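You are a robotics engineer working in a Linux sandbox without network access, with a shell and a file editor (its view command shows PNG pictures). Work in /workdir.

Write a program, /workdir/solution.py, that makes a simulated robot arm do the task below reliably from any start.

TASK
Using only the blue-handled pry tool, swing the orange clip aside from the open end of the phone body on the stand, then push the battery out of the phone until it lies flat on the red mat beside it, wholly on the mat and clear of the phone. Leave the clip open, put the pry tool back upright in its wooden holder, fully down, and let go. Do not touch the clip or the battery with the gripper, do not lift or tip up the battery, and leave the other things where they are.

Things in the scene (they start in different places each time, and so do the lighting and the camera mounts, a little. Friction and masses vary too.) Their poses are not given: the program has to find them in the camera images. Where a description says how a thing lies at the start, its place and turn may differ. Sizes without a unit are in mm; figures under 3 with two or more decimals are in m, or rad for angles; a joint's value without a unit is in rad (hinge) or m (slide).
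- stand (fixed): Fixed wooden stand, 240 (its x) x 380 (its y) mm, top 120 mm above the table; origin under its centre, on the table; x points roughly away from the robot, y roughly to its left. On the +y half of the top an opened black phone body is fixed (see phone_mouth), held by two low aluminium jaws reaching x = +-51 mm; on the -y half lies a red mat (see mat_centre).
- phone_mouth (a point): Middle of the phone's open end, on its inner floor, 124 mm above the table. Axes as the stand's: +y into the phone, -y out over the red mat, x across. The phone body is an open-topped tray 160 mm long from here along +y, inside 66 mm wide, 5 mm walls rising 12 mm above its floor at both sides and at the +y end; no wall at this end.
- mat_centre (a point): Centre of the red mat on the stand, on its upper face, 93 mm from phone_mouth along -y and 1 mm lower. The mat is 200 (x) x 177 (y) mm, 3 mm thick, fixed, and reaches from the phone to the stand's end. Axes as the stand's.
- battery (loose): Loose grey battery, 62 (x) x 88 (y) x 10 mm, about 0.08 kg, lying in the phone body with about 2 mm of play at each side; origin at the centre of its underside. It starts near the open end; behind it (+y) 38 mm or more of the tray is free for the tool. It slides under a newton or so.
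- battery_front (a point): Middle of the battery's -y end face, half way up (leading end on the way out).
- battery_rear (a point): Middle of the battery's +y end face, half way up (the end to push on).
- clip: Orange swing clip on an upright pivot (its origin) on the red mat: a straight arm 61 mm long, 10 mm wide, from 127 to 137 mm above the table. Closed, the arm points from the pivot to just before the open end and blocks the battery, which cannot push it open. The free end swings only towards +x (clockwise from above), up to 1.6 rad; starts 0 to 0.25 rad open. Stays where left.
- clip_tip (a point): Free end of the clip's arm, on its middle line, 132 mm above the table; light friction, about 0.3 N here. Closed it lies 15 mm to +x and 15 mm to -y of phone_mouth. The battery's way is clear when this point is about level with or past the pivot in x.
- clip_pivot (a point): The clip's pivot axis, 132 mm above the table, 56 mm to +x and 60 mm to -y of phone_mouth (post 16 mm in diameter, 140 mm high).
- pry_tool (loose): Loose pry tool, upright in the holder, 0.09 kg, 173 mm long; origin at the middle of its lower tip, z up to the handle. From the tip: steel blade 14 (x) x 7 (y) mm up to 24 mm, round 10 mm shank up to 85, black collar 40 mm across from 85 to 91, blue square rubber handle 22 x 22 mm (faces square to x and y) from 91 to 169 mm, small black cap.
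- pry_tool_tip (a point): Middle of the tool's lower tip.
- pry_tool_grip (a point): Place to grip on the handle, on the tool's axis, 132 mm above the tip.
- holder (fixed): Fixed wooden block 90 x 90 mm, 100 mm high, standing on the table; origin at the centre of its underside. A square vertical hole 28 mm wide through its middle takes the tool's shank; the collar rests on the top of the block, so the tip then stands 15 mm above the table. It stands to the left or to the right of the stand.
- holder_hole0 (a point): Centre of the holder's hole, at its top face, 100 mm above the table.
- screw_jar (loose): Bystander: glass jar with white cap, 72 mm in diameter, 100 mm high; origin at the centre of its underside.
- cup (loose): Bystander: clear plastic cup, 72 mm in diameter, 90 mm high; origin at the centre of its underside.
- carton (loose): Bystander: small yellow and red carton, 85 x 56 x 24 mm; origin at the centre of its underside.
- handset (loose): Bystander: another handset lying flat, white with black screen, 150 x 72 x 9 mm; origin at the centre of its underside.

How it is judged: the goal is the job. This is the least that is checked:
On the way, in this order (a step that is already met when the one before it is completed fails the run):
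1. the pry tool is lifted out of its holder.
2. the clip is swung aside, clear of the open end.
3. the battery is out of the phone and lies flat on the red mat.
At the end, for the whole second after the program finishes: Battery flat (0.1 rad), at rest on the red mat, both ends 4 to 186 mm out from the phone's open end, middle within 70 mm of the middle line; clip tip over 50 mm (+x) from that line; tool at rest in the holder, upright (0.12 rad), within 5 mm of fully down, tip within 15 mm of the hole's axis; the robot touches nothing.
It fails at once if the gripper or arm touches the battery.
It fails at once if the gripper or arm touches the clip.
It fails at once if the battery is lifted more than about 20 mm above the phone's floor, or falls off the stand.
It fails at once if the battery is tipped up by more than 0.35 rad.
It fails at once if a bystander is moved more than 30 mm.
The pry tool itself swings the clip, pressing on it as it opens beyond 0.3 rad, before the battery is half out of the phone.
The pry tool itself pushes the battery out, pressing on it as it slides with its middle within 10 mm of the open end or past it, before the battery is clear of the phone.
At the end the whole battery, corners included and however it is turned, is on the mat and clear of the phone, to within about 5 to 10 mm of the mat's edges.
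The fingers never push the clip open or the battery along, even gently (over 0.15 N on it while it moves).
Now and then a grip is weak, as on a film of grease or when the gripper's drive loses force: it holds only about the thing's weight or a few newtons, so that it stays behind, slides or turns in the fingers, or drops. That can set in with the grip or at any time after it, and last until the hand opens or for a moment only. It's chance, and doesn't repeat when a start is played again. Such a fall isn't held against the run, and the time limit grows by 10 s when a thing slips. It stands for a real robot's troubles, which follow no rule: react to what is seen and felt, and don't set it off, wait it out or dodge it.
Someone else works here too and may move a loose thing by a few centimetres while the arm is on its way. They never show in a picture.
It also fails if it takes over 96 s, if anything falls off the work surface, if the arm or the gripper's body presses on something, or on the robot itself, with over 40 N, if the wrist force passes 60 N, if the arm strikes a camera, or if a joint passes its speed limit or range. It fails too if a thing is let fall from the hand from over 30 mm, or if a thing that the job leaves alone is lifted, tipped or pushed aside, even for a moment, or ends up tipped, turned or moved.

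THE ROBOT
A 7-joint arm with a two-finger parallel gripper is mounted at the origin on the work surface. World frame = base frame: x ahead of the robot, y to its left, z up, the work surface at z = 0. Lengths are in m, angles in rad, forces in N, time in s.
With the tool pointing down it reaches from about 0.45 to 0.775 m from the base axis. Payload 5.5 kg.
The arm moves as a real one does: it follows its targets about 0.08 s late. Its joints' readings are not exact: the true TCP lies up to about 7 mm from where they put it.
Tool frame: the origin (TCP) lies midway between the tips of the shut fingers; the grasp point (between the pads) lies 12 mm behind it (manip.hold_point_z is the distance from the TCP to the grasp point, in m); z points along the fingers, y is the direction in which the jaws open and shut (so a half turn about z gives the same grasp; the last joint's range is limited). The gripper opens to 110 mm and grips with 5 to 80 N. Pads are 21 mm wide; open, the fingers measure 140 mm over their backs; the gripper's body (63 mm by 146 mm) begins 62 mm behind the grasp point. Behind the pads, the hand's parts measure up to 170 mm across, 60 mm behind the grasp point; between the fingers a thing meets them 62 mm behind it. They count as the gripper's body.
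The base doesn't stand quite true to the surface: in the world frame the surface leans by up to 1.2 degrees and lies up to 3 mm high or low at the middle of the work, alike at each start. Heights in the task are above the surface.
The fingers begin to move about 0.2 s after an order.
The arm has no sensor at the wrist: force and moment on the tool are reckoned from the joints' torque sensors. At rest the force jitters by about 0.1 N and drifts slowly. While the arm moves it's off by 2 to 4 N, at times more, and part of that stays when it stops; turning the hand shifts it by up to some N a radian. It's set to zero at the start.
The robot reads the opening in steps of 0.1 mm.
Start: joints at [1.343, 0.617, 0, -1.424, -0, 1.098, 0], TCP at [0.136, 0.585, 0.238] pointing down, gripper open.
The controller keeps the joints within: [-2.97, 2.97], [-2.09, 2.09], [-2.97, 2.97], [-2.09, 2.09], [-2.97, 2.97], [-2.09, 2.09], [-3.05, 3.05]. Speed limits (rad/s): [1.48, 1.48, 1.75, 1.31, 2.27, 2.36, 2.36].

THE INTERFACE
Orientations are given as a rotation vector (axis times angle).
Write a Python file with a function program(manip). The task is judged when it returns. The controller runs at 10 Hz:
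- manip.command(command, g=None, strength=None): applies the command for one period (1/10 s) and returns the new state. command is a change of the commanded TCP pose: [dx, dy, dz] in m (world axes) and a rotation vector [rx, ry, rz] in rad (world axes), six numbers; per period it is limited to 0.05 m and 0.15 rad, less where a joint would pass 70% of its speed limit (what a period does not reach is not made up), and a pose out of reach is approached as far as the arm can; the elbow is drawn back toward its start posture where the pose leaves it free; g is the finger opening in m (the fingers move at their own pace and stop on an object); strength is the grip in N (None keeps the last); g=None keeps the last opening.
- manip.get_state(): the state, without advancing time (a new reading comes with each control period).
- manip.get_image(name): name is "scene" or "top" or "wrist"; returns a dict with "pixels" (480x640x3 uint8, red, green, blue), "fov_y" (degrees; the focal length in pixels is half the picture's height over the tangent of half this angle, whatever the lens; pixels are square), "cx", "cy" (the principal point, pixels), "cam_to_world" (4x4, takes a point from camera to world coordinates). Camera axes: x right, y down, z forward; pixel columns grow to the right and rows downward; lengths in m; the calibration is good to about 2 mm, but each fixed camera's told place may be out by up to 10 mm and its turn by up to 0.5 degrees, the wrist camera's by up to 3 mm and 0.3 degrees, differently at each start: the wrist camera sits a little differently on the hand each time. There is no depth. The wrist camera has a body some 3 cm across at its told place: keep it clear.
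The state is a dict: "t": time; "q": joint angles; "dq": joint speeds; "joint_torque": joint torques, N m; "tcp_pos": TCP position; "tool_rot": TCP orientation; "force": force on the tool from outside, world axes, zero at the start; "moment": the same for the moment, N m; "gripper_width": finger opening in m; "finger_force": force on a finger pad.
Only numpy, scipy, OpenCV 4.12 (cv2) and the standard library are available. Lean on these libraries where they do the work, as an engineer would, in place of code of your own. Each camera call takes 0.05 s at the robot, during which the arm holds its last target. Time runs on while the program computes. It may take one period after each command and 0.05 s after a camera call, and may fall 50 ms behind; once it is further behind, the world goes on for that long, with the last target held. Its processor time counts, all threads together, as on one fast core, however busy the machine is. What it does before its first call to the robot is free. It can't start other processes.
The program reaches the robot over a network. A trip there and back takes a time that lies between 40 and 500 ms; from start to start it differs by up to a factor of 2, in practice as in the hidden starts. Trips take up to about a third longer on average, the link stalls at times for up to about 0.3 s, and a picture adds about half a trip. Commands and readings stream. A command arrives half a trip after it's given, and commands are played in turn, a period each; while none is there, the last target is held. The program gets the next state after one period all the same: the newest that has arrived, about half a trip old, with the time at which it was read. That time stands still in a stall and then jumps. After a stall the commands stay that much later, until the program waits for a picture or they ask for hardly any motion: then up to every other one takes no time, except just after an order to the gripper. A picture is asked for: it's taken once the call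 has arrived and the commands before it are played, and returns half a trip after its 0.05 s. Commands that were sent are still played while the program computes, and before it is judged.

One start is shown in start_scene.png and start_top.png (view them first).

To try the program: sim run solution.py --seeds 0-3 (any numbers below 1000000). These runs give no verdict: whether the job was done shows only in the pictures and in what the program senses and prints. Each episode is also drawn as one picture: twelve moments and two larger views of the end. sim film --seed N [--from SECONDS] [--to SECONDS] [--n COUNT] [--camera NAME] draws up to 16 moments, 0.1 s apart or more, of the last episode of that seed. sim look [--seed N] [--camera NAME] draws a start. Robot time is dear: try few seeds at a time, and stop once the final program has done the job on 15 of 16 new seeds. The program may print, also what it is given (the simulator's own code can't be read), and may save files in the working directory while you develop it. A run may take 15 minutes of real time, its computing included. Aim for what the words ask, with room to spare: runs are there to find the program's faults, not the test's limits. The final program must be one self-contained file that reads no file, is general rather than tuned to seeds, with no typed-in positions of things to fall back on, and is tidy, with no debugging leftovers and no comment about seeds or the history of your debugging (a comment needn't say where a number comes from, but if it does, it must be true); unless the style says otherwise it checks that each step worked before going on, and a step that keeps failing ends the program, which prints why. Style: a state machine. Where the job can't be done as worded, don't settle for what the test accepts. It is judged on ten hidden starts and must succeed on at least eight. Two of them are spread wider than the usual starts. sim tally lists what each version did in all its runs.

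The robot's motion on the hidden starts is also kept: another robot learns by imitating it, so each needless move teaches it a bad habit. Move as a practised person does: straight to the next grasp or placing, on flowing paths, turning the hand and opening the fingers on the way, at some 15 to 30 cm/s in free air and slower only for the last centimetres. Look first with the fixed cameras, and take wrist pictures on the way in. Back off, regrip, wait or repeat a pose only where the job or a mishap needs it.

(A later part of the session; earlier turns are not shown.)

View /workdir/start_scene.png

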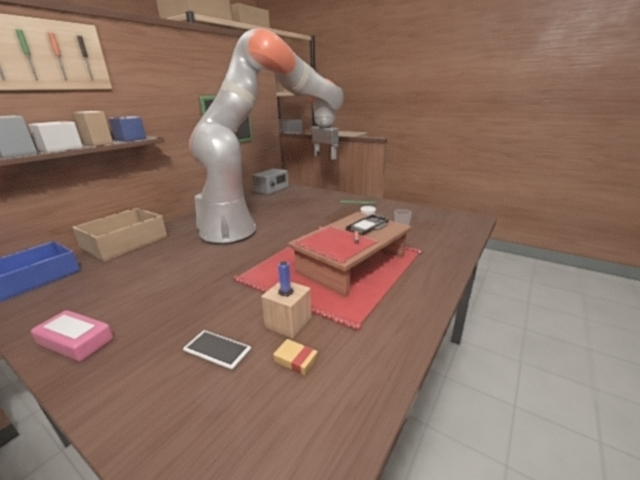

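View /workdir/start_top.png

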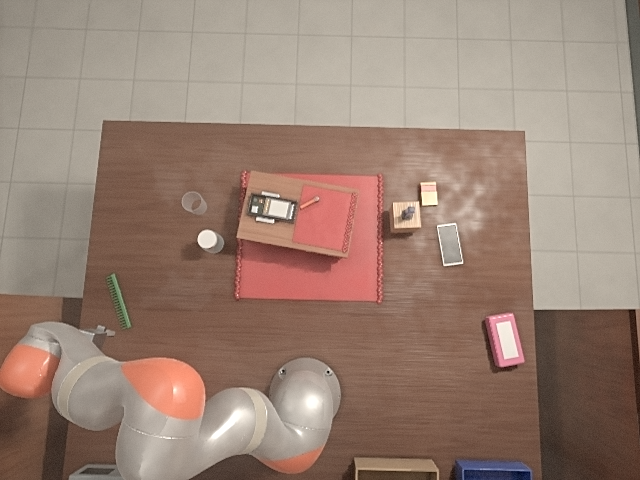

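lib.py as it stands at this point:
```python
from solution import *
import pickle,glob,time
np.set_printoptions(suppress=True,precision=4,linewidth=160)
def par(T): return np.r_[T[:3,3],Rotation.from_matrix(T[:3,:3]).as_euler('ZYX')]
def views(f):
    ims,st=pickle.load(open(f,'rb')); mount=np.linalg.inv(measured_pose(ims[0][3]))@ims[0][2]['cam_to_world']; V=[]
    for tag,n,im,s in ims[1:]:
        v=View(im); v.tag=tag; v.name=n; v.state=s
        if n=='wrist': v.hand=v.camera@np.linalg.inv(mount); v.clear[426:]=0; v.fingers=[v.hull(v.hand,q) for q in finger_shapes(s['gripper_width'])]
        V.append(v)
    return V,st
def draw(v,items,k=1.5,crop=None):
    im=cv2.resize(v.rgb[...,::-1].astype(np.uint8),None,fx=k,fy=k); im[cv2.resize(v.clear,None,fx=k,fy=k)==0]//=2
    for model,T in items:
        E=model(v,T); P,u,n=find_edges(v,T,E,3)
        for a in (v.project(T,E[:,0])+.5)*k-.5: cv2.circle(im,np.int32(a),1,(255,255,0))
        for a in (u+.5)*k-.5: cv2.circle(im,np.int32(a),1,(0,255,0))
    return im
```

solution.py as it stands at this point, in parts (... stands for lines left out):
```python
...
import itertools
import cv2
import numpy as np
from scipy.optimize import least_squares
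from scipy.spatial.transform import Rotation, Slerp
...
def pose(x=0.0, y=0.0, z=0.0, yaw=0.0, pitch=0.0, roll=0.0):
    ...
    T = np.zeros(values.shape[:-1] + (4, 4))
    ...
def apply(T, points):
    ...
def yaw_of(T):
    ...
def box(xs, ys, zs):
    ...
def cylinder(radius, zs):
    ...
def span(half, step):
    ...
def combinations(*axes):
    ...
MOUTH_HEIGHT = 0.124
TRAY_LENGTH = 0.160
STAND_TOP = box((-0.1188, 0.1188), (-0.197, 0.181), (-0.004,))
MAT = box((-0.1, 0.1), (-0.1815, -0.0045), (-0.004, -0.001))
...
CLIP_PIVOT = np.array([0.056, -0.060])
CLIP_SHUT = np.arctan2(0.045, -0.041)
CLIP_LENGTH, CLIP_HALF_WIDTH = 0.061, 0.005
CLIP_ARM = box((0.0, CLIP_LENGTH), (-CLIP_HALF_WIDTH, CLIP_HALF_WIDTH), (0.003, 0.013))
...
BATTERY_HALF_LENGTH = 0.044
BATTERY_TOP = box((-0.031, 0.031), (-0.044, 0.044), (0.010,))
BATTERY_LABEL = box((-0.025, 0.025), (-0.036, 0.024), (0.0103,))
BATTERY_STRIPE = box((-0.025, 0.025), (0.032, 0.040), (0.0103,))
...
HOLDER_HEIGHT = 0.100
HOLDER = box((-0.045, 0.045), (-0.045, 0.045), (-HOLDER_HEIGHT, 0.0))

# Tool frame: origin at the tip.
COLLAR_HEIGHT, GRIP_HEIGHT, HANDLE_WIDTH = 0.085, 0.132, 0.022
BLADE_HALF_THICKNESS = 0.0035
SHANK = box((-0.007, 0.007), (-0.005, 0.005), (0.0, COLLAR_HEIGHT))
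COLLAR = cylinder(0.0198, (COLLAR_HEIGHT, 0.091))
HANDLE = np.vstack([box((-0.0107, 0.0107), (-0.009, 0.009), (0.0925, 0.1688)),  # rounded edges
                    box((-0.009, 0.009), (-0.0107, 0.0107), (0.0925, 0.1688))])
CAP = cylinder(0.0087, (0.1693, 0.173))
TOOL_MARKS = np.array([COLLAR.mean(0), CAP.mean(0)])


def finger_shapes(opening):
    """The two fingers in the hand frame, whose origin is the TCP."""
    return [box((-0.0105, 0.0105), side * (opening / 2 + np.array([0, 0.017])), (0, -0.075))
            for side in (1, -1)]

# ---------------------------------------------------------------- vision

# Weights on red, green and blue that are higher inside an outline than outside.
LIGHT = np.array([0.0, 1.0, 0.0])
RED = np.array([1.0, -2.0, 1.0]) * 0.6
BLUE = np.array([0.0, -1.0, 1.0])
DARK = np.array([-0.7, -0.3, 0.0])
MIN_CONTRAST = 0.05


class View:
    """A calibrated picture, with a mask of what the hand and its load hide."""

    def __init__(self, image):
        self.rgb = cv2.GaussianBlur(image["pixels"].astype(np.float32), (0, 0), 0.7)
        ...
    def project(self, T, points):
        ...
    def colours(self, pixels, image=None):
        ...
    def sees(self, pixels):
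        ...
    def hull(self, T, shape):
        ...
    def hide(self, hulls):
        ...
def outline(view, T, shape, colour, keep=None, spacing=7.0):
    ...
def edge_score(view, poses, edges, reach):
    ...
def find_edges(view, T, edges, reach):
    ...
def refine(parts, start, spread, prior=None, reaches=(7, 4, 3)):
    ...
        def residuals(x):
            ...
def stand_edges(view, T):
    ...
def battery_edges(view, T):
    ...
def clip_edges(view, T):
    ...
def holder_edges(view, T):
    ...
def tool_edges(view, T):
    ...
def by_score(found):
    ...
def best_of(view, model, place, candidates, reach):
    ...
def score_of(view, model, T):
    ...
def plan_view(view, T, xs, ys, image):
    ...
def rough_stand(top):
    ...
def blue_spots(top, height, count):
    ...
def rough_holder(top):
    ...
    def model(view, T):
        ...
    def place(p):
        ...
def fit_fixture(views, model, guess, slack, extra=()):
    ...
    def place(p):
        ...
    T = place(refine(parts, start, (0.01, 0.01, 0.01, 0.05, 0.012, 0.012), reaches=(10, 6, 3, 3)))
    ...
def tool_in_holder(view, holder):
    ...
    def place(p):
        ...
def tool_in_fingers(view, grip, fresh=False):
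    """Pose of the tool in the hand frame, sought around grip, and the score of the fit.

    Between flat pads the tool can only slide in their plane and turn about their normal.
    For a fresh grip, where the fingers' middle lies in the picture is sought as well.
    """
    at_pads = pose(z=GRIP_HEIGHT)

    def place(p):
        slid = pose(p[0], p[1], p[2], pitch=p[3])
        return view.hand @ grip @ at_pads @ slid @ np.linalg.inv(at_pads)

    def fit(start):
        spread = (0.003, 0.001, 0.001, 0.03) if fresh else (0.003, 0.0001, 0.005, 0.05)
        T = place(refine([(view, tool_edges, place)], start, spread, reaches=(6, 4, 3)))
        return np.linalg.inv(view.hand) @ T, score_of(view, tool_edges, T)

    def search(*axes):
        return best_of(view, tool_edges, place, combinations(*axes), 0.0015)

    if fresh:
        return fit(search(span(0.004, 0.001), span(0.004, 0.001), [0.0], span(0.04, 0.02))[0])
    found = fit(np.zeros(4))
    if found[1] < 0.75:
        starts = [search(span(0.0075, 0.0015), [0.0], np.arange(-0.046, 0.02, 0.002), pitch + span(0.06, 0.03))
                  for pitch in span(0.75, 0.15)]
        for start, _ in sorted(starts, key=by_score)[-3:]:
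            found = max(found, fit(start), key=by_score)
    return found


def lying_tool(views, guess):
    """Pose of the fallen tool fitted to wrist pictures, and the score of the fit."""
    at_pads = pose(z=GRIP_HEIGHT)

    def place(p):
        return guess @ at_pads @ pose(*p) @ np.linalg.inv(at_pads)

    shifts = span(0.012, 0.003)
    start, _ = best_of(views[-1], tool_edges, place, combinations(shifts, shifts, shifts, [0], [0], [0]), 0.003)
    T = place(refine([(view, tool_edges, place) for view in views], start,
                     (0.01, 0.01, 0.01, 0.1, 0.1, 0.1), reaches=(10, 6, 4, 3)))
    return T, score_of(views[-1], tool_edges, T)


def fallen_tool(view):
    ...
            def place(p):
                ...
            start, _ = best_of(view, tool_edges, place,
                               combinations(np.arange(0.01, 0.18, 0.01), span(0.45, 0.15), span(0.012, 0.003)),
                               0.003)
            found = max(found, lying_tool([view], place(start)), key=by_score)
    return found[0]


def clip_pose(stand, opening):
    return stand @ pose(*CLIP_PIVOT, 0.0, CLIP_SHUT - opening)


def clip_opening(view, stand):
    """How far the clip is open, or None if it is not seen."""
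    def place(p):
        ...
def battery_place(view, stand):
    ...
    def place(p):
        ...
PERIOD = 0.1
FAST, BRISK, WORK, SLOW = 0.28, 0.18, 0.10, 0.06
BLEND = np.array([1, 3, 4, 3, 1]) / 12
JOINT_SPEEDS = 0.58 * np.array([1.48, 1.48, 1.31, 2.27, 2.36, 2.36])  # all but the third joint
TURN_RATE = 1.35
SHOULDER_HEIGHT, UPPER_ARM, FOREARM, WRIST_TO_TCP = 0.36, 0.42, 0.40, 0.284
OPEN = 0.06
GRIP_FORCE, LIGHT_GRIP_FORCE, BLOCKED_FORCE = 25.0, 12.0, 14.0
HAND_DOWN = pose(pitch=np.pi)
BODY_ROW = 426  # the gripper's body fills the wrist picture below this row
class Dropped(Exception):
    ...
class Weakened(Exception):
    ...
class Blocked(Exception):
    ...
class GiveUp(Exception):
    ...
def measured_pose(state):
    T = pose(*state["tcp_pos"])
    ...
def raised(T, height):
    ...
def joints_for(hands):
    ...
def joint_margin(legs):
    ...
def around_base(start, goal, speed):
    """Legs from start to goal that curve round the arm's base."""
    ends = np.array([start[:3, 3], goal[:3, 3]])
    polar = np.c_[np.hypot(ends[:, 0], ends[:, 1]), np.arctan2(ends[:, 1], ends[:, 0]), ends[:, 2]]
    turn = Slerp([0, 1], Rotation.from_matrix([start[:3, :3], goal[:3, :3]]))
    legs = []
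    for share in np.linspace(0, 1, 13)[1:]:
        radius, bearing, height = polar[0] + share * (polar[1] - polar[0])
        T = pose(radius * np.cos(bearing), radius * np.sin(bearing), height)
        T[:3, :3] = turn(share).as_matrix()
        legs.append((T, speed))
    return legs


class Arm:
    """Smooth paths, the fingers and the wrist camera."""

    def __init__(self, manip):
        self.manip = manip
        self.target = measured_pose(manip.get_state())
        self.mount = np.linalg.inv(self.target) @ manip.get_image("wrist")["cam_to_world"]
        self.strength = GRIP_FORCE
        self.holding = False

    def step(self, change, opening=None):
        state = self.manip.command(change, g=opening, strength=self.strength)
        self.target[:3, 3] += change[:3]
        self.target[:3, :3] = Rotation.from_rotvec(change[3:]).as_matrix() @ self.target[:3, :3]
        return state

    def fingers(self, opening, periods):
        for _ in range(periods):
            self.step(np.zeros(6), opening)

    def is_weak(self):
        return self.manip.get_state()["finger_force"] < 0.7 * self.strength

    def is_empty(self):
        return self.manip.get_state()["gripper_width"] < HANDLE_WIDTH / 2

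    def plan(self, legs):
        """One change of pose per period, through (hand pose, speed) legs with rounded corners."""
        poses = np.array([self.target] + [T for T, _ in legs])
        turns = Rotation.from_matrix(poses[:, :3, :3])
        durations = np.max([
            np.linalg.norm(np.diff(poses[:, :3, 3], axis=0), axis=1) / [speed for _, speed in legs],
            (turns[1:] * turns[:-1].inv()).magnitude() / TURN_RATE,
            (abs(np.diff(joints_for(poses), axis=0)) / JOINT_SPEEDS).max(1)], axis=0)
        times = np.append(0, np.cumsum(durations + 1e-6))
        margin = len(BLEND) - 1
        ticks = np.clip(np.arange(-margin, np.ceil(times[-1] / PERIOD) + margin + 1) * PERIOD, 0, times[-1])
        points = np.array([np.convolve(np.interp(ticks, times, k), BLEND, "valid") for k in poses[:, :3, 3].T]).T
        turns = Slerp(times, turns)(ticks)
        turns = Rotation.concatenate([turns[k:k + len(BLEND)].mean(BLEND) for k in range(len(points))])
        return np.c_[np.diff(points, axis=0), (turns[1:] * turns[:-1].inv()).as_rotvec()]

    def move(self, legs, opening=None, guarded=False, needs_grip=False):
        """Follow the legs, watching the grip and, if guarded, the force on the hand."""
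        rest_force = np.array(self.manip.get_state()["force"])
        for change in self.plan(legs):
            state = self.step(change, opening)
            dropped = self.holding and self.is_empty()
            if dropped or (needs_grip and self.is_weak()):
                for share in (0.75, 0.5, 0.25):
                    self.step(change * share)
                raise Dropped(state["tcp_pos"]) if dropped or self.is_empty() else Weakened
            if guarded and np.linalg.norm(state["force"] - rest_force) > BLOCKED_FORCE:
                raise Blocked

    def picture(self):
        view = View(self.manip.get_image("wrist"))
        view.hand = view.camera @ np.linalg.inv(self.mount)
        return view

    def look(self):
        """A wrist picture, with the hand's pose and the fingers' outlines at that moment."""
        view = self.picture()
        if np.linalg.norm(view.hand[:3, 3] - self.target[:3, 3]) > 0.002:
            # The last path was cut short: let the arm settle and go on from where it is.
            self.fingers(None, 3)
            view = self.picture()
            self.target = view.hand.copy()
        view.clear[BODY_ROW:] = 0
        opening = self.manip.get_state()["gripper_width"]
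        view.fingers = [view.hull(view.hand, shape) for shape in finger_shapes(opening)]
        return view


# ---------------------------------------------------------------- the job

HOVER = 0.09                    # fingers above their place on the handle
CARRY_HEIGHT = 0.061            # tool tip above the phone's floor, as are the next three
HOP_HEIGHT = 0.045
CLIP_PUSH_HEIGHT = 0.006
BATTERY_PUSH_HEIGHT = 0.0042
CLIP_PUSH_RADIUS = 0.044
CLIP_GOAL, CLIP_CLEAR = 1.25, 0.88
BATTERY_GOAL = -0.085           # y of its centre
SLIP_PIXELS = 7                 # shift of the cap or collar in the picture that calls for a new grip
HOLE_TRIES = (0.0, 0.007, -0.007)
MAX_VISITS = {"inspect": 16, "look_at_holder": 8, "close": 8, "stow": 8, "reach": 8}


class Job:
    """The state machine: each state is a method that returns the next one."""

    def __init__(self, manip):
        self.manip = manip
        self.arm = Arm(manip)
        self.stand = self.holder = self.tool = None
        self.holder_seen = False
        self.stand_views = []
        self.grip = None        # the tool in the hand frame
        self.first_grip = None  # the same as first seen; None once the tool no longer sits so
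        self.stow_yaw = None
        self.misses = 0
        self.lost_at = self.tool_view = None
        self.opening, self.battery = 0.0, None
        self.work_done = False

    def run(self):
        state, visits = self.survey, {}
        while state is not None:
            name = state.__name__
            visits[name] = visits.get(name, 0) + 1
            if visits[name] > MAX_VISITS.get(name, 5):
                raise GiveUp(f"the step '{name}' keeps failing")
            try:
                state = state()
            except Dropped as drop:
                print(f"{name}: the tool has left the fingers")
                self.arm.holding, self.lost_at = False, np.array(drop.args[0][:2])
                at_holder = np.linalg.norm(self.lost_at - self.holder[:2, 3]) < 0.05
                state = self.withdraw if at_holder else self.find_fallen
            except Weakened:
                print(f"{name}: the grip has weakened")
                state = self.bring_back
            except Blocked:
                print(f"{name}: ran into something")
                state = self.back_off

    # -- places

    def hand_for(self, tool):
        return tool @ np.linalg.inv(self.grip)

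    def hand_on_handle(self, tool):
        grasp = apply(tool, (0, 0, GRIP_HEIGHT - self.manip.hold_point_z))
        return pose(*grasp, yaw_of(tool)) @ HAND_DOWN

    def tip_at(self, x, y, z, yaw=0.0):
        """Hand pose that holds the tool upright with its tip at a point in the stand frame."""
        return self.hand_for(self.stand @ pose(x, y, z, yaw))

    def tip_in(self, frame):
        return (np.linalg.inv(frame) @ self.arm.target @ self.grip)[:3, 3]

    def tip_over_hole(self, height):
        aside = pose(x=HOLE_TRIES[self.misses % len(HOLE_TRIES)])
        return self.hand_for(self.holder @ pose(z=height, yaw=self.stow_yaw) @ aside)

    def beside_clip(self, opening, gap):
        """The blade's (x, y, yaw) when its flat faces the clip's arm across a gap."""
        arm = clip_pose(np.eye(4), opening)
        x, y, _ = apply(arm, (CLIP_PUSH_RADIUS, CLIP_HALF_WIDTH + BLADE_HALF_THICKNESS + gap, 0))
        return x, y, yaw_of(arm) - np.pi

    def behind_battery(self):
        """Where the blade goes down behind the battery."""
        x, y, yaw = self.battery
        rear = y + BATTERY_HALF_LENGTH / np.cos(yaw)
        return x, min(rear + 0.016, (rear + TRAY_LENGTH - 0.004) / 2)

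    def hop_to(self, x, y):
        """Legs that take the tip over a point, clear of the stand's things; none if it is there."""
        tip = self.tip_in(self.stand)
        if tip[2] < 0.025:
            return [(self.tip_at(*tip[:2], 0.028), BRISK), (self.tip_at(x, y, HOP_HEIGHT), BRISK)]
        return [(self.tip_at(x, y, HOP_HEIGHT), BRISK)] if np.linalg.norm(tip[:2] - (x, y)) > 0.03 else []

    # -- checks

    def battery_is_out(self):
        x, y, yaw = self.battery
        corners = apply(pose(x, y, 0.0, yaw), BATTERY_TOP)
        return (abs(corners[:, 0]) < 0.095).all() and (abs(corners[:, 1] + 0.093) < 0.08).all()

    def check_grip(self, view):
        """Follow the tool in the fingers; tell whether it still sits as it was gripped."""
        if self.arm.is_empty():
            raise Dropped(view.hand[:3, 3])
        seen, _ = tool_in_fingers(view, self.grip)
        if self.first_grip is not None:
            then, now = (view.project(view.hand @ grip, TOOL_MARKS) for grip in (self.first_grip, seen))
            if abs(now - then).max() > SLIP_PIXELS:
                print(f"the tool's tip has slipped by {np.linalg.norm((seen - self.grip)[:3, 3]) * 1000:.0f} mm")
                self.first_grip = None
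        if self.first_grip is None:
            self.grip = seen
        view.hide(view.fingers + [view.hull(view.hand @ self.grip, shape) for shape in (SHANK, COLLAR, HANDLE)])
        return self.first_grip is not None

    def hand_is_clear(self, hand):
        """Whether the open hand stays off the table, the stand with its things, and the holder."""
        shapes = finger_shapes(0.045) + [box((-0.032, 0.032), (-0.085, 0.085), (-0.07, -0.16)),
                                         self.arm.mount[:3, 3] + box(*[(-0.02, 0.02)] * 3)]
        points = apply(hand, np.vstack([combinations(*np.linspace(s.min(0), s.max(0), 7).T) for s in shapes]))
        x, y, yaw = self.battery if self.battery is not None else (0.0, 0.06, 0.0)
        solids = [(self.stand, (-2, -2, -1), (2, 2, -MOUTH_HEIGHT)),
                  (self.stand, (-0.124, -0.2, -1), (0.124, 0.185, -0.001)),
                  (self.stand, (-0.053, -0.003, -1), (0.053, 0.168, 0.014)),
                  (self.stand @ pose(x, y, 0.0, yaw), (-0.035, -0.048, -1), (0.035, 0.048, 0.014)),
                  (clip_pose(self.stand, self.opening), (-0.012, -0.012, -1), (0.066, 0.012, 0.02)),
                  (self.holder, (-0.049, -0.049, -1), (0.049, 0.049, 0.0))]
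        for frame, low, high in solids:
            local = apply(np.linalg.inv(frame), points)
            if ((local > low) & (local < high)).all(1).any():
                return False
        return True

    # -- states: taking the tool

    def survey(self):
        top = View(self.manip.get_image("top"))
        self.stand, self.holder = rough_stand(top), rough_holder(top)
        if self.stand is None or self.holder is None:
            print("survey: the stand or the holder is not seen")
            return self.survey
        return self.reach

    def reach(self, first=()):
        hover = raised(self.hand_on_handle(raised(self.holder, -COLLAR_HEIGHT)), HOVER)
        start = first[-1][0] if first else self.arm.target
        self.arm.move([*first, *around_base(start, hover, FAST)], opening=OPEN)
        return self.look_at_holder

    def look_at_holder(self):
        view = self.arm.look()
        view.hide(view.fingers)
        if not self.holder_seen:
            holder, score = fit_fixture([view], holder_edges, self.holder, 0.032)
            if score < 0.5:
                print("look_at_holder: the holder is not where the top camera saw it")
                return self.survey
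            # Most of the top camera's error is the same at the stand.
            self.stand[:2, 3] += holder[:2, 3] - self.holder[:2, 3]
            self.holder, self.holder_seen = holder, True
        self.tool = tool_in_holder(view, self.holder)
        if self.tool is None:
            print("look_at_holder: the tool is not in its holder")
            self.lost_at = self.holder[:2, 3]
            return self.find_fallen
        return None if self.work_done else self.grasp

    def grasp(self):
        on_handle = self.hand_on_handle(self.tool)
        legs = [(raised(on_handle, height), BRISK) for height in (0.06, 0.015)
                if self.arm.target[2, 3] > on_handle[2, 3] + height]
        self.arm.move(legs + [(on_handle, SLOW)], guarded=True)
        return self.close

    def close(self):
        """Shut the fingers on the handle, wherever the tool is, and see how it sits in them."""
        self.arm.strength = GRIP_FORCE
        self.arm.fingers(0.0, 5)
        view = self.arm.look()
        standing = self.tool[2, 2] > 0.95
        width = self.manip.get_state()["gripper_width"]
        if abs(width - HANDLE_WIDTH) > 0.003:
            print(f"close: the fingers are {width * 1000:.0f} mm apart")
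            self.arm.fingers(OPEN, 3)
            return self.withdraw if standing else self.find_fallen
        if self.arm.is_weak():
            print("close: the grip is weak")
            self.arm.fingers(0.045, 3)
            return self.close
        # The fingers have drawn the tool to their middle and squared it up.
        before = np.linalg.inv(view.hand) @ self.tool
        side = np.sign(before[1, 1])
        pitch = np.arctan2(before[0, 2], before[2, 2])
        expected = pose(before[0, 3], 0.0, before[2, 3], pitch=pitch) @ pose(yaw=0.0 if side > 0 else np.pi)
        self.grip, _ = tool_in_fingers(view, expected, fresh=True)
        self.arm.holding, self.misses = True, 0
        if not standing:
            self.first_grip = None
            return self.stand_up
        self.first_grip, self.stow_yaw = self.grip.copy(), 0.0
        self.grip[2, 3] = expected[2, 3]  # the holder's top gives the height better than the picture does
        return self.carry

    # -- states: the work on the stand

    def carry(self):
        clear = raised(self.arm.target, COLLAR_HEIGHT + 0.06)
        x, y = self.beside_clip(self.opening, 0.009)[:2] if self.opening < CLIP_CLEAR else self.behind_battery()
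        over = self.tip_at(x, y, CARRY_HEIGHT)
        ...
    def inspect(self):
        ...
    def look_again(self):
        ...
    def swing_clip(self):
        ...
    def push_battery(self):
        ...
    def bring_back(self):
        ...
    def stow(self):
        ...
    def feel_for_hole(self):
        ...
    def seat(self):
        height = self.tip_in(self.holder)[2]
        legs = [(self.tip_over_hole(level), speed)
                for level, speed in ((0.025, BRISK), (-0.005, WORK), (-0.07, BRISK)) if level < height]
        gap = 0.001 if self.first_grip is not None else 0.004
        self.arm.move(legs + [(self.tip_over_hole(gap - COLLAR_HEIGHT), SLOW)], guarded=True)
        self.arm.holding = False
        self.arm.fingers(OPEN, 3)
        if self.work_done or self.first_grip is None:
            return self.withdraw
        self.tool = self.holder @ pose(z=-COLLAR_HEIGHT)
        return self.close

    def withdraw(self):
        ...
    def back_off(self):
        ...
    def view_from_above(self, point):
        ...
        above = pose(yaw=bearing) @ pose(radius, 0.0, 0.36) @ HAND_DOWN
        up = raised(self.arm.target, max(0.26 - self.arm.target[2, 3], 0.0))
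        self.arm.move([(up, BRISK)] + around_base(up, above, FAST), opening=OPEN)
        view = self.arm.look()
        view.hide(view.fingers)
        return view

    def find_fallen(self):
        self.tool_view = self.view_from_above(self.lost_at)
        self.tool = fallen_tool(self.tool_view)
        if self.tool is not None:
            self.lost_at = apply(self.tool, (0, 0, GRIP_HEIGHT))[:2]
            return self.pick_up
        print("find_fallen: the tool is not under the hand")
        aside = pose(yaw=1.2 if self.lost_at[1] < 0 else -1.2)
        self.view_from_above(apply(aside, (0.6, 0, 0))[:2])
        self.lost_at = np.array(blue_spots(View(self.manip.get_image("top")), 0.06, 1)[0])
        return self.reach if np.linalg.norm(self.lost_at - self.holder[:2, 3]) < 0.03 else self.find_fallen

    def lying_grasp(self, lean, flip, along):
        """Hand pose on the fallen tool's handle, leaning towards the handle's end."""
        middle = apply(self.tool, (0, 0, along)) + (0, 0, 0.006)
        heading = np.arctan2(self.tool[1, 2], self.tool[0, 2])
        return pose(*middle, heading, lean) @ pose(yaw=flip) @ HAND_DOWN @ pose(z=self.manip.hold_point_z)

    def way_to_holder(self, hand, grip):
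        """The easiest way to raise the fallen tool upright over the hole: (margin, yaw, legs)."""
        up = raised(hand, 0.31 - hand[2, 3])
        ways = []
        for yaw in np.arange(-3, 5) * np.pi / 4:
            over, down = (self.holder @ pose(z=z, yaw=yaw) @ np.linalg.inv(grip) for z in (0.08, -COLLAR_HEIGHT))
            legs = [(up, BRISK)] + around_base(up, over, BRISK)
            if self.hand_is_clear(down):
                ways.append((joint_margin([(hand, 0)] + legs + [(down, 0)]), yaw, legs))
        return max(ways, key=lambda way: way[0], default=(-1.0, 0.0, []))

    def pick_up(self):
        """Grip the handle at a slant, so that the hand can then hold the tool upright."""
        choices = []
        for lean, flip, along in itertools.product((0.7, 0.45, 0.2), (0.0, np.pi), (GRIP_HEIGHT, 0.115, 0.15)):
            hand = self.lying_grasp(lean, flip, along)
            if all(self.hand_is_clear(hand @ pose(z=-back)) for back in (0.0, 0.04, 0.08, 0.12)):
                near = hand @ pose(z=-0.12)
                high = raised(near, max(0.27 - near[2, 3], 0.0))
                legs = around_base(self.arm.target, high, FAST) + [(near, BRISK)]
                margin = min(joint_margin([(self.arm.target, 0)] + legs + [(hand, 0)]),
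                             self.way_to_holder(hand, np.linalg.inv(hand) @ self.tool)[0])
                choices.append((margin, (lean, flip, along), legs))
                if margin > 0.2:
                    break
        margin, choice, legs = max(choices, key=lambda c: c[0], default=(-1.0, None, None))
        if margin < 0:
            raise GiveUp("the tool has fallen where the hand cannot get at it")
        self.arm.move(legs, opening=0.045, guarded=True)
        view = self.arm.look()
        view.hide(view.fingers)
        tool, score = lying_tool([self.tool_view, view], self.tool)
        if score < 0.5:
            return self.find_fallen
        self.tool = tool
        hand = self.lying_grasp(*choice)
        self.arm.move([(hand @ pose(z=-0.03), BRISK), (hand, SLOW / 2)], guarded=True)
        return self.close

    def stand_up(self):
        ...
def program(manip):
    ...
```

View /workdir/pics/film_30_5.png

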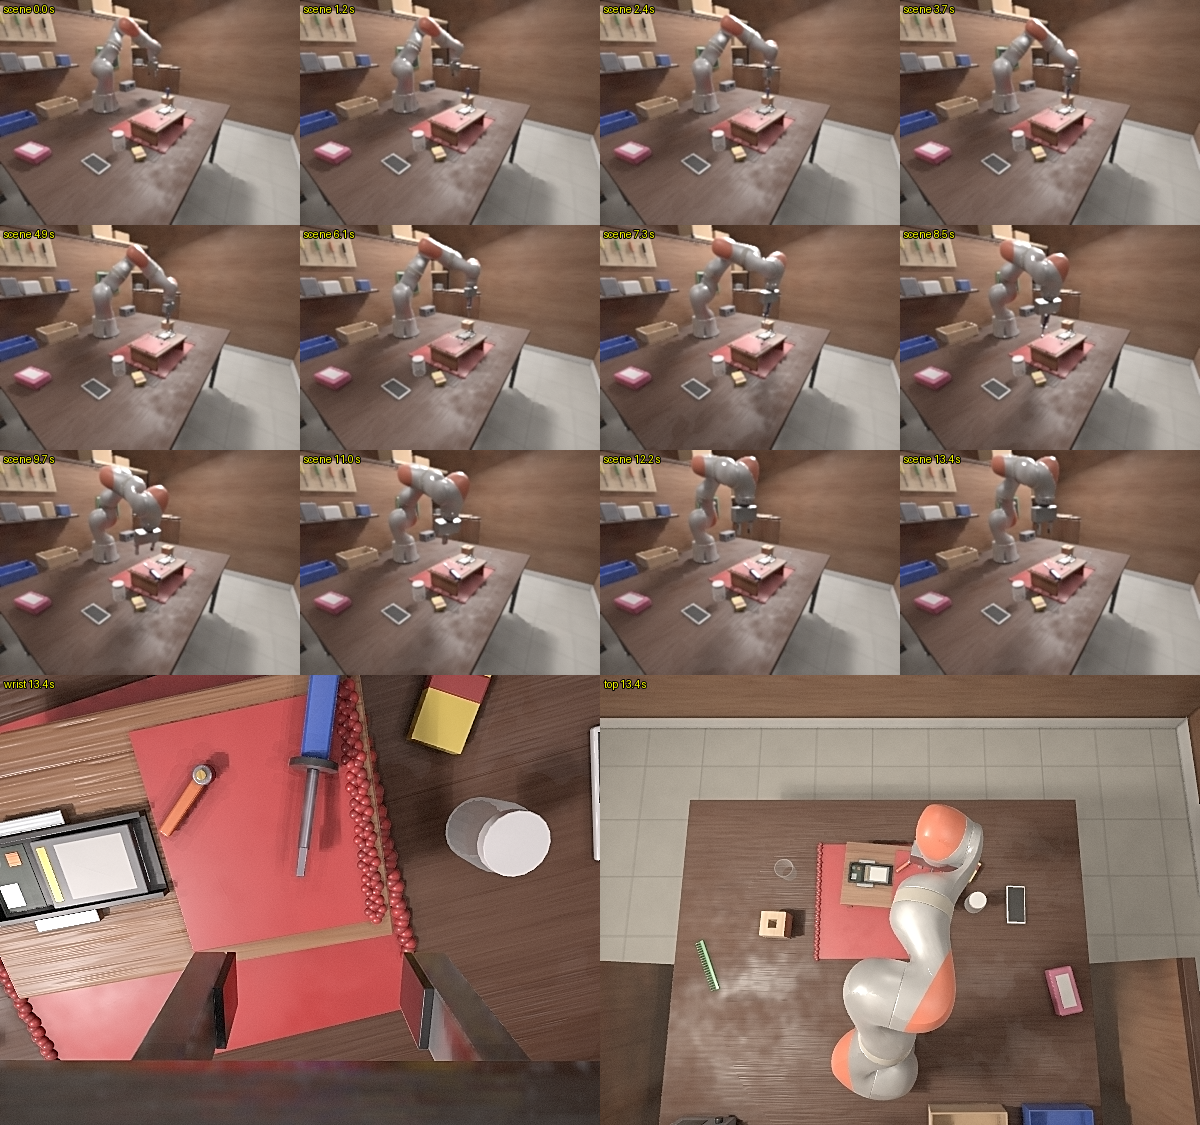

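```bash
cd /workdir; python3 - <<'E'
s=open('p1.py').read()
a=s.index("def lying_tool"); b=s.index("def clip_pose")
s=s[:a]+'''def lying_tool_edges(view, T):
    return np.vstack([outline(view, T, COLLAR, DARK, spacing=4), outline(view, T, HANDLE, BLUE),
                      outline(view, T, ROD, GREY)])


def lying_tool(views, guess):
    """Pose of the fallen tool fitted to wrist pictures, and the score of the fit."""
    at_pads = pose(z=GRIP_HEIGHT)

    def place(p):
        return guess @ at_pads @ pose(*p) @ np.linalg.inv(at_pads)

    shifts = span(0.009, 0.003)
    start, _ = best_of(views[-1], lying_tool_edges, place,
                       combinations([0], shifts, shifts, [0], [0], span(0.06, 0.03)), 0.002)
    T = place(refine([(view, lying_tool_edges, place) for view in views], start,
                     (0.01, 0.01, 0.01, 0.05, 0.1, 0.1), reaches=(10, 6, 4, 3)))
    return T, score_of(views[-1], lying_tool_edges, T)


def blue_handle(view, near):
    """Sight lines, scaled to drop by 1, through the blue patch nearest a place; None if there is none."""
    blue = (view.rgb[..., 2] - view.rgb[..., :2].max(-1)) / (view.rgb.sum(-1) + 20)
    _, labels, stats, centres = cv2.connectedComponentsWithStats(np.uint8(blue > 0.04) * view.clear)
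    patches = [k for k in range(1, len(stats)) if 250 < stats[k, cv2.CC_STAT_AREA] < 8000]
    if not patches:
        return None
    expected = view.project(np.eye(4), (*near, FALLEN_HEIGHT))
    pixels = np.argwhere(labels == min(patches, key=lambda k: np.linalg.norm(centres[k] - expected)))[:, ::-1]
    rays = np.c_[(pixels - view.centre) / view.focal, np.ones(len(pixels))] @ view.camera[:3, :3].T
    return rays / -rays[:, 2:]


def point_at_height(view, ray, height):
    return view.camera[:3, 3] + np.multiply.outer(view.camera[2, 3] - height, ray)


def fallen_tool(views, rays):
    """Pose of the fallen tool, its x axis up, given its handle in the last picture; None if no fit."""
    axis = np.linalg.eigh(np.cov(rays[:, :2].T))[1][:, 1]
    found = (None, 0.55)
    for heading in np.arctan2(axis[1], axis[0]) + np.array([0, np.pi]):
        def place(p):
            middle = point_at_height(views[-1], rays.mean(0), p[0])
            return pose(*middle.T, heading + p[3], p[1] - np.pi / 2) @ pose(z=p[2] - GRIP_HEIGHT)

        candidates = combinations(np.arange(0.005, 0.18, 0.006), span(0.6, 0.15), span(0.009, 0.003),
                                  span(0.06, 0.06))
        middle = place(np.median(candidates, axis=0))
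        scores = sum(edge_score(view, place(candidates.T), lying_tool_edges(view, middle), 0.003) for view in views)
        found = max(found, lying_tool(views, place(candidates[scores.argmax()])), key=by_score)
    return found[0]


'''+s[b:]
s=s.replace("DARK = np.array([-0.7, -0.3, 0.0])\n","DARK = np.array([-0.7, -0.3, 0.0])\nGREY = np.array([-1.0, 0.0, 1.0])\n")
s=s.replace("COLLAR = cylinder","ROD = cylinder(0.0047, (0.005, 0.075))\nCOLLAR = cylinder").replace("TOOL_MARKS =","FALLEN_HEIGHT = 0.07  # between the table and the stand's top\nTOOL_MARKS =")
open('p1.py','w').write(s)
s=open('p2.py').read()
a=s.index("    def find_fallen"); b=s.index("    def lying_grasp")
s=s[:a]+'''    def find_fallen(self):
        """Find the tool's handle near where it was lost, and look at it from a second place."""
        views = [self.view_from_above(self.lost_at)]
        rays = blue_handle(views[0], self.lost_at)
        if rays is not None:
            self.lost_at = point_at_height(views[0], rays.mean(0), FALLEN_HEIGHT)[:2]
            side = 1 if self.lost_at[1] > views[0].hand[1, 3] else -1
            views.append(self.view_from_above(self.lost_at + (-0.02, 0.06 * side)))
            rays = blue_handle(views[1], self.lost_at)
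        tool = None if rays is None else fallen_tool(views, rays)
        if tool is None:
            print("find_fallen: the tool is not under the hand")
            return self.search_table
        self.tool, self.tool_views = tool, views
        self.lost_at = apply(tool, (0, 0, GRIP_HEIGHT))[:2]
        return self.pick_up

    def search_table(self):
        """Swing the arm out of the top camera's way and look for the handle from there."""
        aside = pose(yaw=1.3 if self.lost_at[1] > 0 else -1.3)
        self.view_from_above(apply(aside, (0.6, 0, 0))[:2])
        self.lost_at = np.array(blue_spots(View(self.manip.get_image("top")), FALLEN_HEIGHT, 1)[0])
        return self.reach if np.linalg.norm(self.lost_at - self.holder[:2, 3]) < 0.05 else self.find_fallen

'''+s[b:]
s=s.replace("lying_tool([self.tool_view, view], self.tool)","lying_tool(self.tool_views + [view], self.tool)").replace("        self.lost_at = self.tool_view = None\n","        self.lost_at, self.tool_views = None, []\n")
s=s.replace("(2, 2, -MOUTH_HEIGHT))","(2, 2, -MOUTH_HEIGHT - 0.012))").replace("(0.124, 0.185, -0.001)","(0.124, 0.185, -0.008)")
s=s.replace('''        solids = [(self.stand, (-2''','''        # The surfaces that the tool may lie on are set low: its own height keeps the fingers off them.
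        solids = [(self.stand, (-2''')
open('p2.py','w').write(s)
E
cat p1.py p2.py > solution.py; . ./inj.sh; inj 5 "('drop',-0.05,-0.13,0.006,-0.2)" | tail -n +11;  inj 2 "('drop',-0.2,-0.22,-0.115,-2.0)" | tail -n +11
```

```text
    4.7 carry w=0.0219 ff=25.0
    carry: the tool has left the fingers
    10.8 find_fallen w=0.0005 ff=0.0
          lying_tool (([ 0.6947, -0.2077,  0.1465]), ([ 0.9314, -0.3599, -0.0555]), 0.86)
          lying_tool (([ 0.6893, -0.2054,  0.1458]), ([-0.9218,  0.3731, -0.1048]), 0.5)
          fallen_tool (([ 0.6947, -0.2077,  0.1465]), ([ 0.9314, -0.3599, -0.0555]), ([ 0.026 , -0.0862,  0.9959]))
    13.4 pick_up w=0.0600 ff=0.0
          lying_tool (([ 0.6943, -0.2079,  0.1458]), ([ 0.9302, -0.36  , -0.0718]), 0.79)
    17.3 close w=0.0450 ff=0.0
          tool_in_fingers (([ 0.1151, -0.0009,  0.0108, -3.1416, -1.4543, -0.    ]), 0.73)
    18.1 stand_up w=0.0219 ff=24.9
    23.3 stow w=0.0219 ff=24.9
          tool_in_fingers (([ 0.1182, -0.001 , -0.0223, -0.    , -1.4532, -3.1416]), 0.79)
    23.9 feel_for_hole w=0.0219 ff=24.9
seed 5 drawn, picture: /workdir/pics/film_31_5.png
1 run
    7.3 carry w=0.0219 ff=25.0
    carry: the tool has left the fingers
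    14.6 find_fallen w=0.0005 ff=0.0
          lying_tool (([ 0.2504, -0.379 ,  0.0133]), ([ 0.0532, -0.9898, -0.1321]), 0.72)
          lying_tool (([ 0.2501, -0.3742,  0.014 ]), ([-0.0771,  0.9965,  0.0315]), 0.51)
          fallen_tool (([ 0.2504, -0.379 ,  0.0133]), ([ 0.0532, -0.9898, -0.1321]), ([ 0.022 , -0.1311,  0.9911]))
    18.0 pick_up w=0.0600 ff=0.0
          lying_tool (([ 0.2509, -0.3783,  0.0148]), ([ 0.0623, -0.9925, -0.1048]), 0.65)
    22.1 close w=0.0450 ff=0.0
          tool_in_fingers (([ 0.1068, -0.0008,  0.0696,  3.1416, -0.9623, -0.    ]), 0.81)
    22.8 stand_up w=0.0219 ff=24.9
    26.9 stow w=0.0219 ff=24.9
          tool_in_fingers (([ 0.1073, -0.0008,  0.0698,  3.1416, -0.9648, -0.    ]), 0.79)
    27.1 feel_for_hole w=0.0219 ff=24.9
          tool_in_fingers (([ 0.1073, -0.0008,  0.0698, -3.1416, -0.965 , -0.    ]), 0.77)
    29.4 seat w=0.0220 ff=12.0
    30.7 withdraw w=0.0226 ff=0.0
    32.8 look_at_holder w=0.0600 ff=0.0
          tool_in_holder (([-0.0028,  0.0022, -0.085 ,  0.7831,  0.    ,  0.    ]), 0.82)
    33.0 grasp w=0.0600 ff=0.0
    34.5 close w=0.0600 ff=0.0
          tool_in_fingers (([ 0.0008, -0.0003,  0.1223,  0.    , -0.0139, -0.    ]), 0.93)
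    35.2 carry w=0.0220 ff=24.8
    37.5 inspect w=0.0220 ff=24.8
          tool_in_fingers (([ 0.0008, -0.0004,  0.121 ,  0.    , -0.0083, -0.    ]), 0.98)
          fit_fixture (([ 0.5532, -0.0398,  0.126 , -0.1671, -0.0309,  0.0025]), 0.82)
          clip_opening (0.09, 0.98)
          battery_place (([ 0.0005,  0.0633, -0.0087]), 0.98)
    37.8 swing_clip w=0.0220 ff=24.8
    42.0 inspect w=0.0220 ff=24.8
          tool_in_fingers (([ 0.0008, -0.0004,  0.1211,  0.    , -0.0087,  0.    ]), 0.86)
          fit_fixture (([ 0.5527, -0.0389,  0.1261, -0.1609, -0.0308, -0.0025]), 0.97)
          clip_opening (1.08, 0.94)
          battery_place (([ 0.0005,  0.0634, -0.0098]), 0.98)
    42.3 push_battery w=0.0220 ff=24.8
    45.0 inspect w=0.0220 ff=24.8
          tool_in_fingers (([ 0.001 , -0.0004,  0.1206,  0.    , -0.0062,  0.    ]), 0.98)
          clip_opening (1.12, 0.89)
          battery_place (([ 0.0013, -0.0865, -0.0055]), 0.99)
    45.2 bring_back w=0.0220 ff=24.8
    47.0 stow w=0.0220 ff=24.8
          tool_in_fingers (([ 0.0009, -0.0004,  0.1207,  0.    , -0.0066, -0.    ]), 0.92)
    47.2 seat w=0.0220 ff=24.8
    49.0 withdraw w=0.0226 ff=0.0
    50.0 look_at_holder w=0.0600 ff=0.0
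          tool_in_holder (([ 0.0016, -0.0008, -0.085 , -0.0035,  0.    ,  0.    ]), 0.85)
    done: the clip is open, the battery is on the mat, the tool is in its holder
seed 2 drawn, picture: /workdir/pics/film_32_2.png
1 run
```

```bash
cd /workdir; sim tally | tail -8; cat > t13.py <<'E'
from lib import *
V,st=views(sorted(glob.glob('data/log_1*'))[-2])
out=[draw(v,[],1) for v in V[-3:]]; cv2.imwrite('m.png',np.hstack(out))
for tag,c,g,s in st[-8:]: print(tag,round(s['t'],1),s['tcp_pos'].round(3),s['force'].round(1), s['q'].round(2))
E
python3 t13.py
```

View /workdir/m.png

View /workdir/pics/film_31_5.png

```text
version 5, dev.py: 3 runs, on seeds 6-8; peak wrist force 83 N, highest fall 0 mm, largest shift of a thing to be left alone 0 mm
version 6, dev.py: 8 runs, on seeds 12-19; peak wrist force 60 N, highest fall 0 mm, largest shift of a thing to be left alone 0 mm
version 7, dev.py: 2 runs, on seeds 15-16; peak wrist force 3 N, highest fall 0 mm, largest shift of a thing to be left alone 0 mm
version 8, dev18.py: 1 runs, on seeds 18; peak wrist force 3 N, highest fall 3 mm, largest shift of a thing to be left alone 0 mm
version 9, dev5.py: 1 runs, on seeds 5; peak wrist force 3 N, highest fall 30 mm, largest shift of a thing to be left alone 0 mm
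version 10, dev5.py: 1 runs, on seeds 5; peak wrist force 3 N, highest fall 31 mm, largest shift of a thing to be left alone 0 mm
version 11, dev2.py: 1 runs, on seeds 2; peak wrist force 3 N, highest fall 40 mm, largest shift of a thing to be left alone 0 mm
The program as it stands hasn't run.
feel_for_hole 24.4 [0.439 0.406 0.275] [ 4.2 -8.4 -1.7] [-0.15  1.25  0.85 -1.26  0.6   1.47 -2.11]
feel_for_hole 24.5 [0.438 0.407 0.261] [ 3.5 -8.8 -5.5] [-0.14  1.31  0.84 -1.24  0.62  1.49 -2.14]
feel_for_hole 24.6 [0.438 0.407 0.247] [ 3.8 -9.3 -7.7] [-0.13  1.36  0.84 -1.22  0.64  1.51 -2.17]
feel_for_hole 24.7 [0.437 0.408 0.236] [ 4.3 -8.3 -6.5] [-0.13  1.39  0.83 -1.21  0.65  1.52 -2.19]
feel_for_hole 24.8 [0.437 0.408 0.23 ] [ 5.8 -9.1 -6.4] [-0.12  1.41  0.82 -1.2   0.65  1.53 -2.2 ]
feel_for_hole 24.9 [0.437 0.408 0.227] [ 5.4 -8.8 -6.2] [-0.12  1.41  0.81 -1.2   0.66  1.53 -2.2 ]
feel_for_hole 25.0 [0.437 0.408 0.227] [ 5.5 -8.9 -5.3] [-0.11  1.41  0.81 -1.2   0.66  1.54 -2.21]
feel_for_hole 25.1 [0.437 0.408 0.227] [ 5.8 -9.1 -5.5] [-0.11  1.41  0.8  -1.2   0.67  1.54 -2.21]
```

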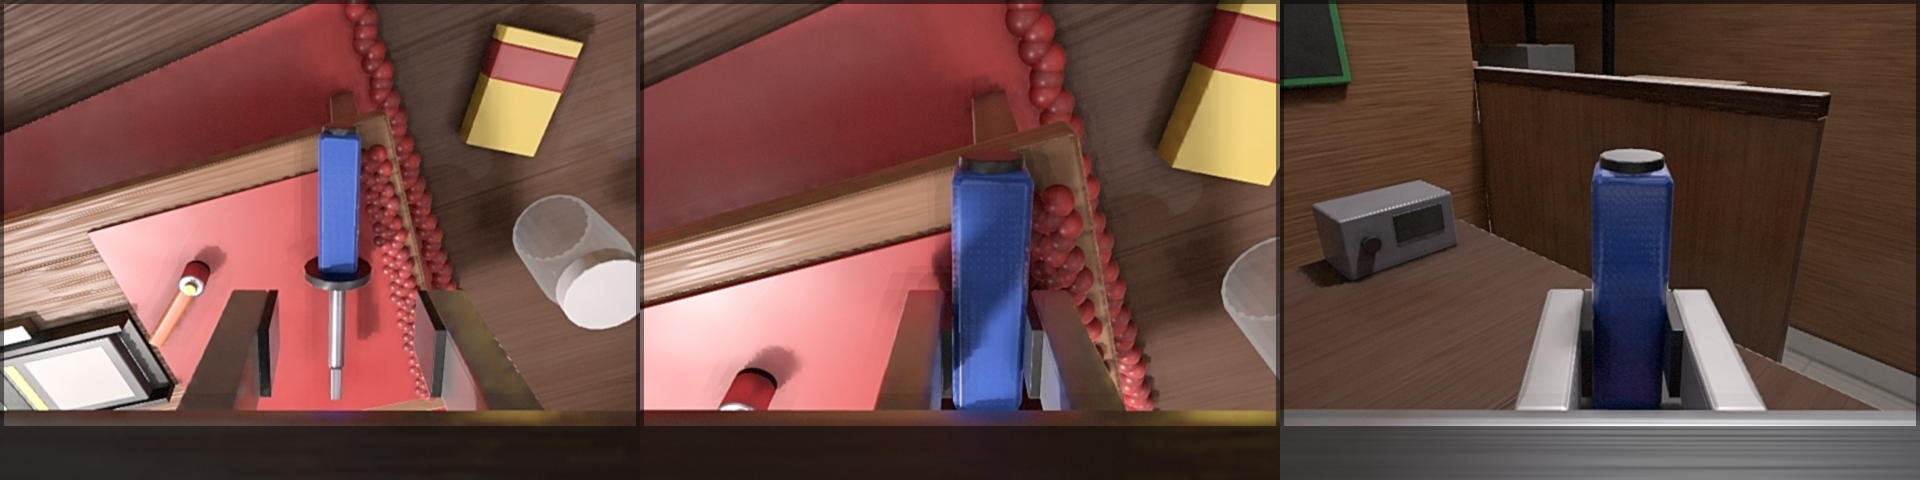

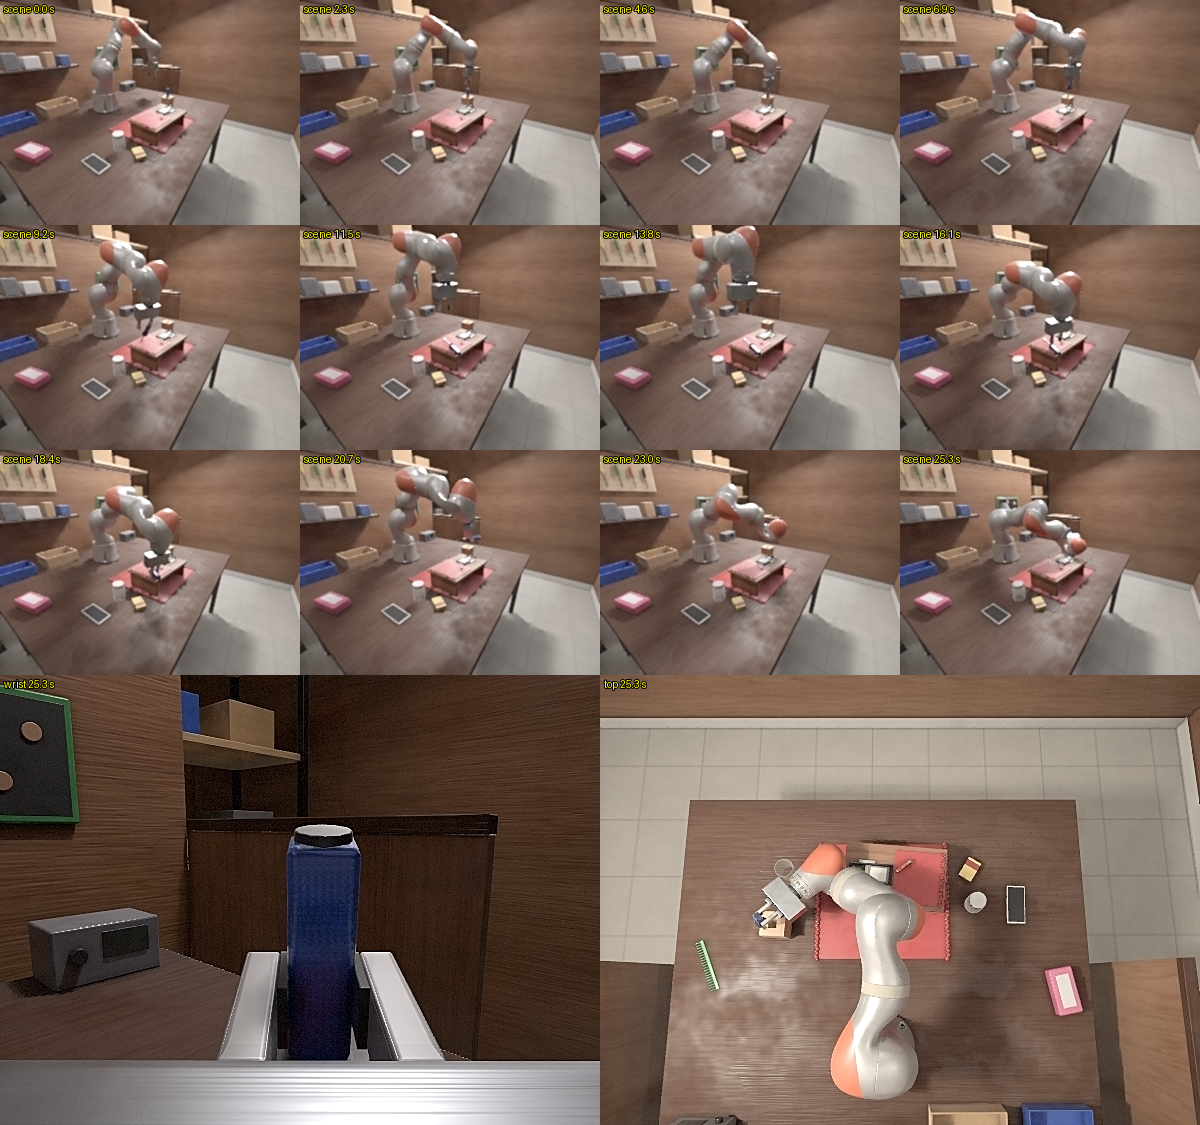

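```bash
cd /workdir; python3 - <<'E'
s=open('p1.py').read()
s=s.replace('''    if found[1] < 0.75:
''','''    if found[1] < 0.75:
''').replace('''        for start, _ in sorted(starts, key=by_score)[-3:]:
            found = max(found, fit(start), key=by_score)
    return found
''','''        other = max((fit(start) for start, _ in sorted(starts, key=by_score)[-3:]), key=by_score)
        if other[1] > found[1] + 0.12:
            return other
    return found
''')
open('p1.py','w').write(s)
s=open('p2.py').read()
a=s.index("        seen, _ = tool_in_fingers(view, self.grip)"); b=s.index("        view.hide(view.fingers + [")
s=s[:a]+'''        seen, _ = tool_in_fingers(view, self.seen_grip)
        then, now = (view.project(view.hand @ grip, TOOL_MARKS) for grip in (self.seen_grip, seen))
        slid = (np.linalg.inv(self.seen_grip) @ seen)[2, 3]
        if abs(now - then).max() > SLIP_PIXELS or abs(slid) > SLIP_LENGTH:
            print(f"the tool's tip has slipped by {np.linalg.norm((seen - self.grip)[:3, 3]) * 1000:.0f} mm")
            self.grip = self.seen_grip = seen
            self.grip_is_good = False
'''+s[b:]
s=s.replace("        return self.first_grip is not None\n","        return self.grip_is_good\n")
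s=s.replace('''        self.grip = None        # the tool in the hand frame
        self.first_grip = None  # the same as first seen; None once the tool no longer sits so
''','''        self.grip = None           # the tool in the hand frame
        self.seen_grip = None      # the same by the wrist picture alone, to compare later ones with
        self.grip_is_good = False  # taken from the holder, and not moved in the fingers since
''')
a=s.index("        self.grip, _ = tool_in_fingers(view, expected"); b=s.index("    # -- states: the work")
s=s[:a]+'''        self.seen_grip, _ = tool_in_fingers(view, expected, fresh=True)
        self.arm.holding, self.grip_is_good = True, standing
        self.misses, self.stow_yaw = 0, 0.0
        if not standing:
            self.grip = pose(y=self.seen_grip[1, 3]) @ expected
            return self.stand_up
        # The holder's top gives the tip's height better than this picture does.
        self.grip = pose(z=expected[2, 3] - self.seen_grip[2, 3]) @ self.seen_grip
        return self.carry

'''+s[b:]
s=s.replace("if self.first_grip is not None else 0.004","if self.grip_is_good else 0.004").replace("or self.first_grip is None:","or not self.grip_is_good:").replace("        self.first_grip = None\n        return self.stow","        self.grip_is_good = False\n        return self.stow")
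s=s.replace("SLIP_PIXELS = 7                 # shift of the cap or collar in the picture that calls for a new grip","SLIP_PIXELS = 7                 # shift of the cap or collar in the picture that counts as a slip\nSLIP_LENGTH = 0.0045            # the same for a shift along the tool")
s=s.replace("(0.7, 0.45, 0.2), (0.0, np.pi)","(0.7, 0.5, 0.3), (np.pi, 0.0)")
assert 'first_grip' not in s
open('p2.py','w').write(s)
E
cat p1.py p2.py > solution.py; . ./inj.sh; inj 5 "('drop',-0.05,-0.13,0.006,-0.2)"
```

```text
seed 5: ran (15.09 s, 0.96 s of it while the program computed)
  peaks (forces smoothed over 0.04 s; joint_speed as a share of its limit): {'wrist_N': 2.68, 'joint_speed': 0.55}
  printed:
    0.2 survey w=0.1105 ff=0.0
    2.4 look_at_holder w=0.0600 ff=0.0
          fit_fixture (([ 0.4458,  0.4025,  0.0946, -0.0489, -0.0183, -0.0007]), 0.86)
          tool_in_holder (([ 0.0005, -0.0018, -0.085 , -0.0617,  0.    ,  0.    ]), 0.79)
    2.8 grasp w=0.0600 ff=0.0
    3.9 close w=0.0600 ff=0.0
          tool_in_fingers (([-0.0014, -0.001 ,  0.1203,  0.    , -0.0135, -0.    ]), 0.85)
    4.7 carry w=0.0219 ff=25.0
    carry: the tool has left the fingers
    10.8 find_fallen w=0.0005 ff=0.0
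          lying_tool (([ 0.6939, -0.207 ,  0.1457]), ([ 0.9335, -0.3531, -0.0622]), 0.88)
          lying_tool (([ 0.6888, -0.2047,  0.1469]), ([-0.9294,  0.3537, -0.1056]), 0.48)
          fallen_tool (([ 0.6939, -0.207 ,  0.1457]), ([ 0.9335, -0.3531, -0.0622]), ([ 0.0357, -0.0812,  0.9961]))
    13.4 pick_up w=0.0600 ff=0.0
    stopped: the tool has fallen where the hand cannot get at it
seed 5 drawn, picture: /workdir/pics/film_33_5.png
1 run
```

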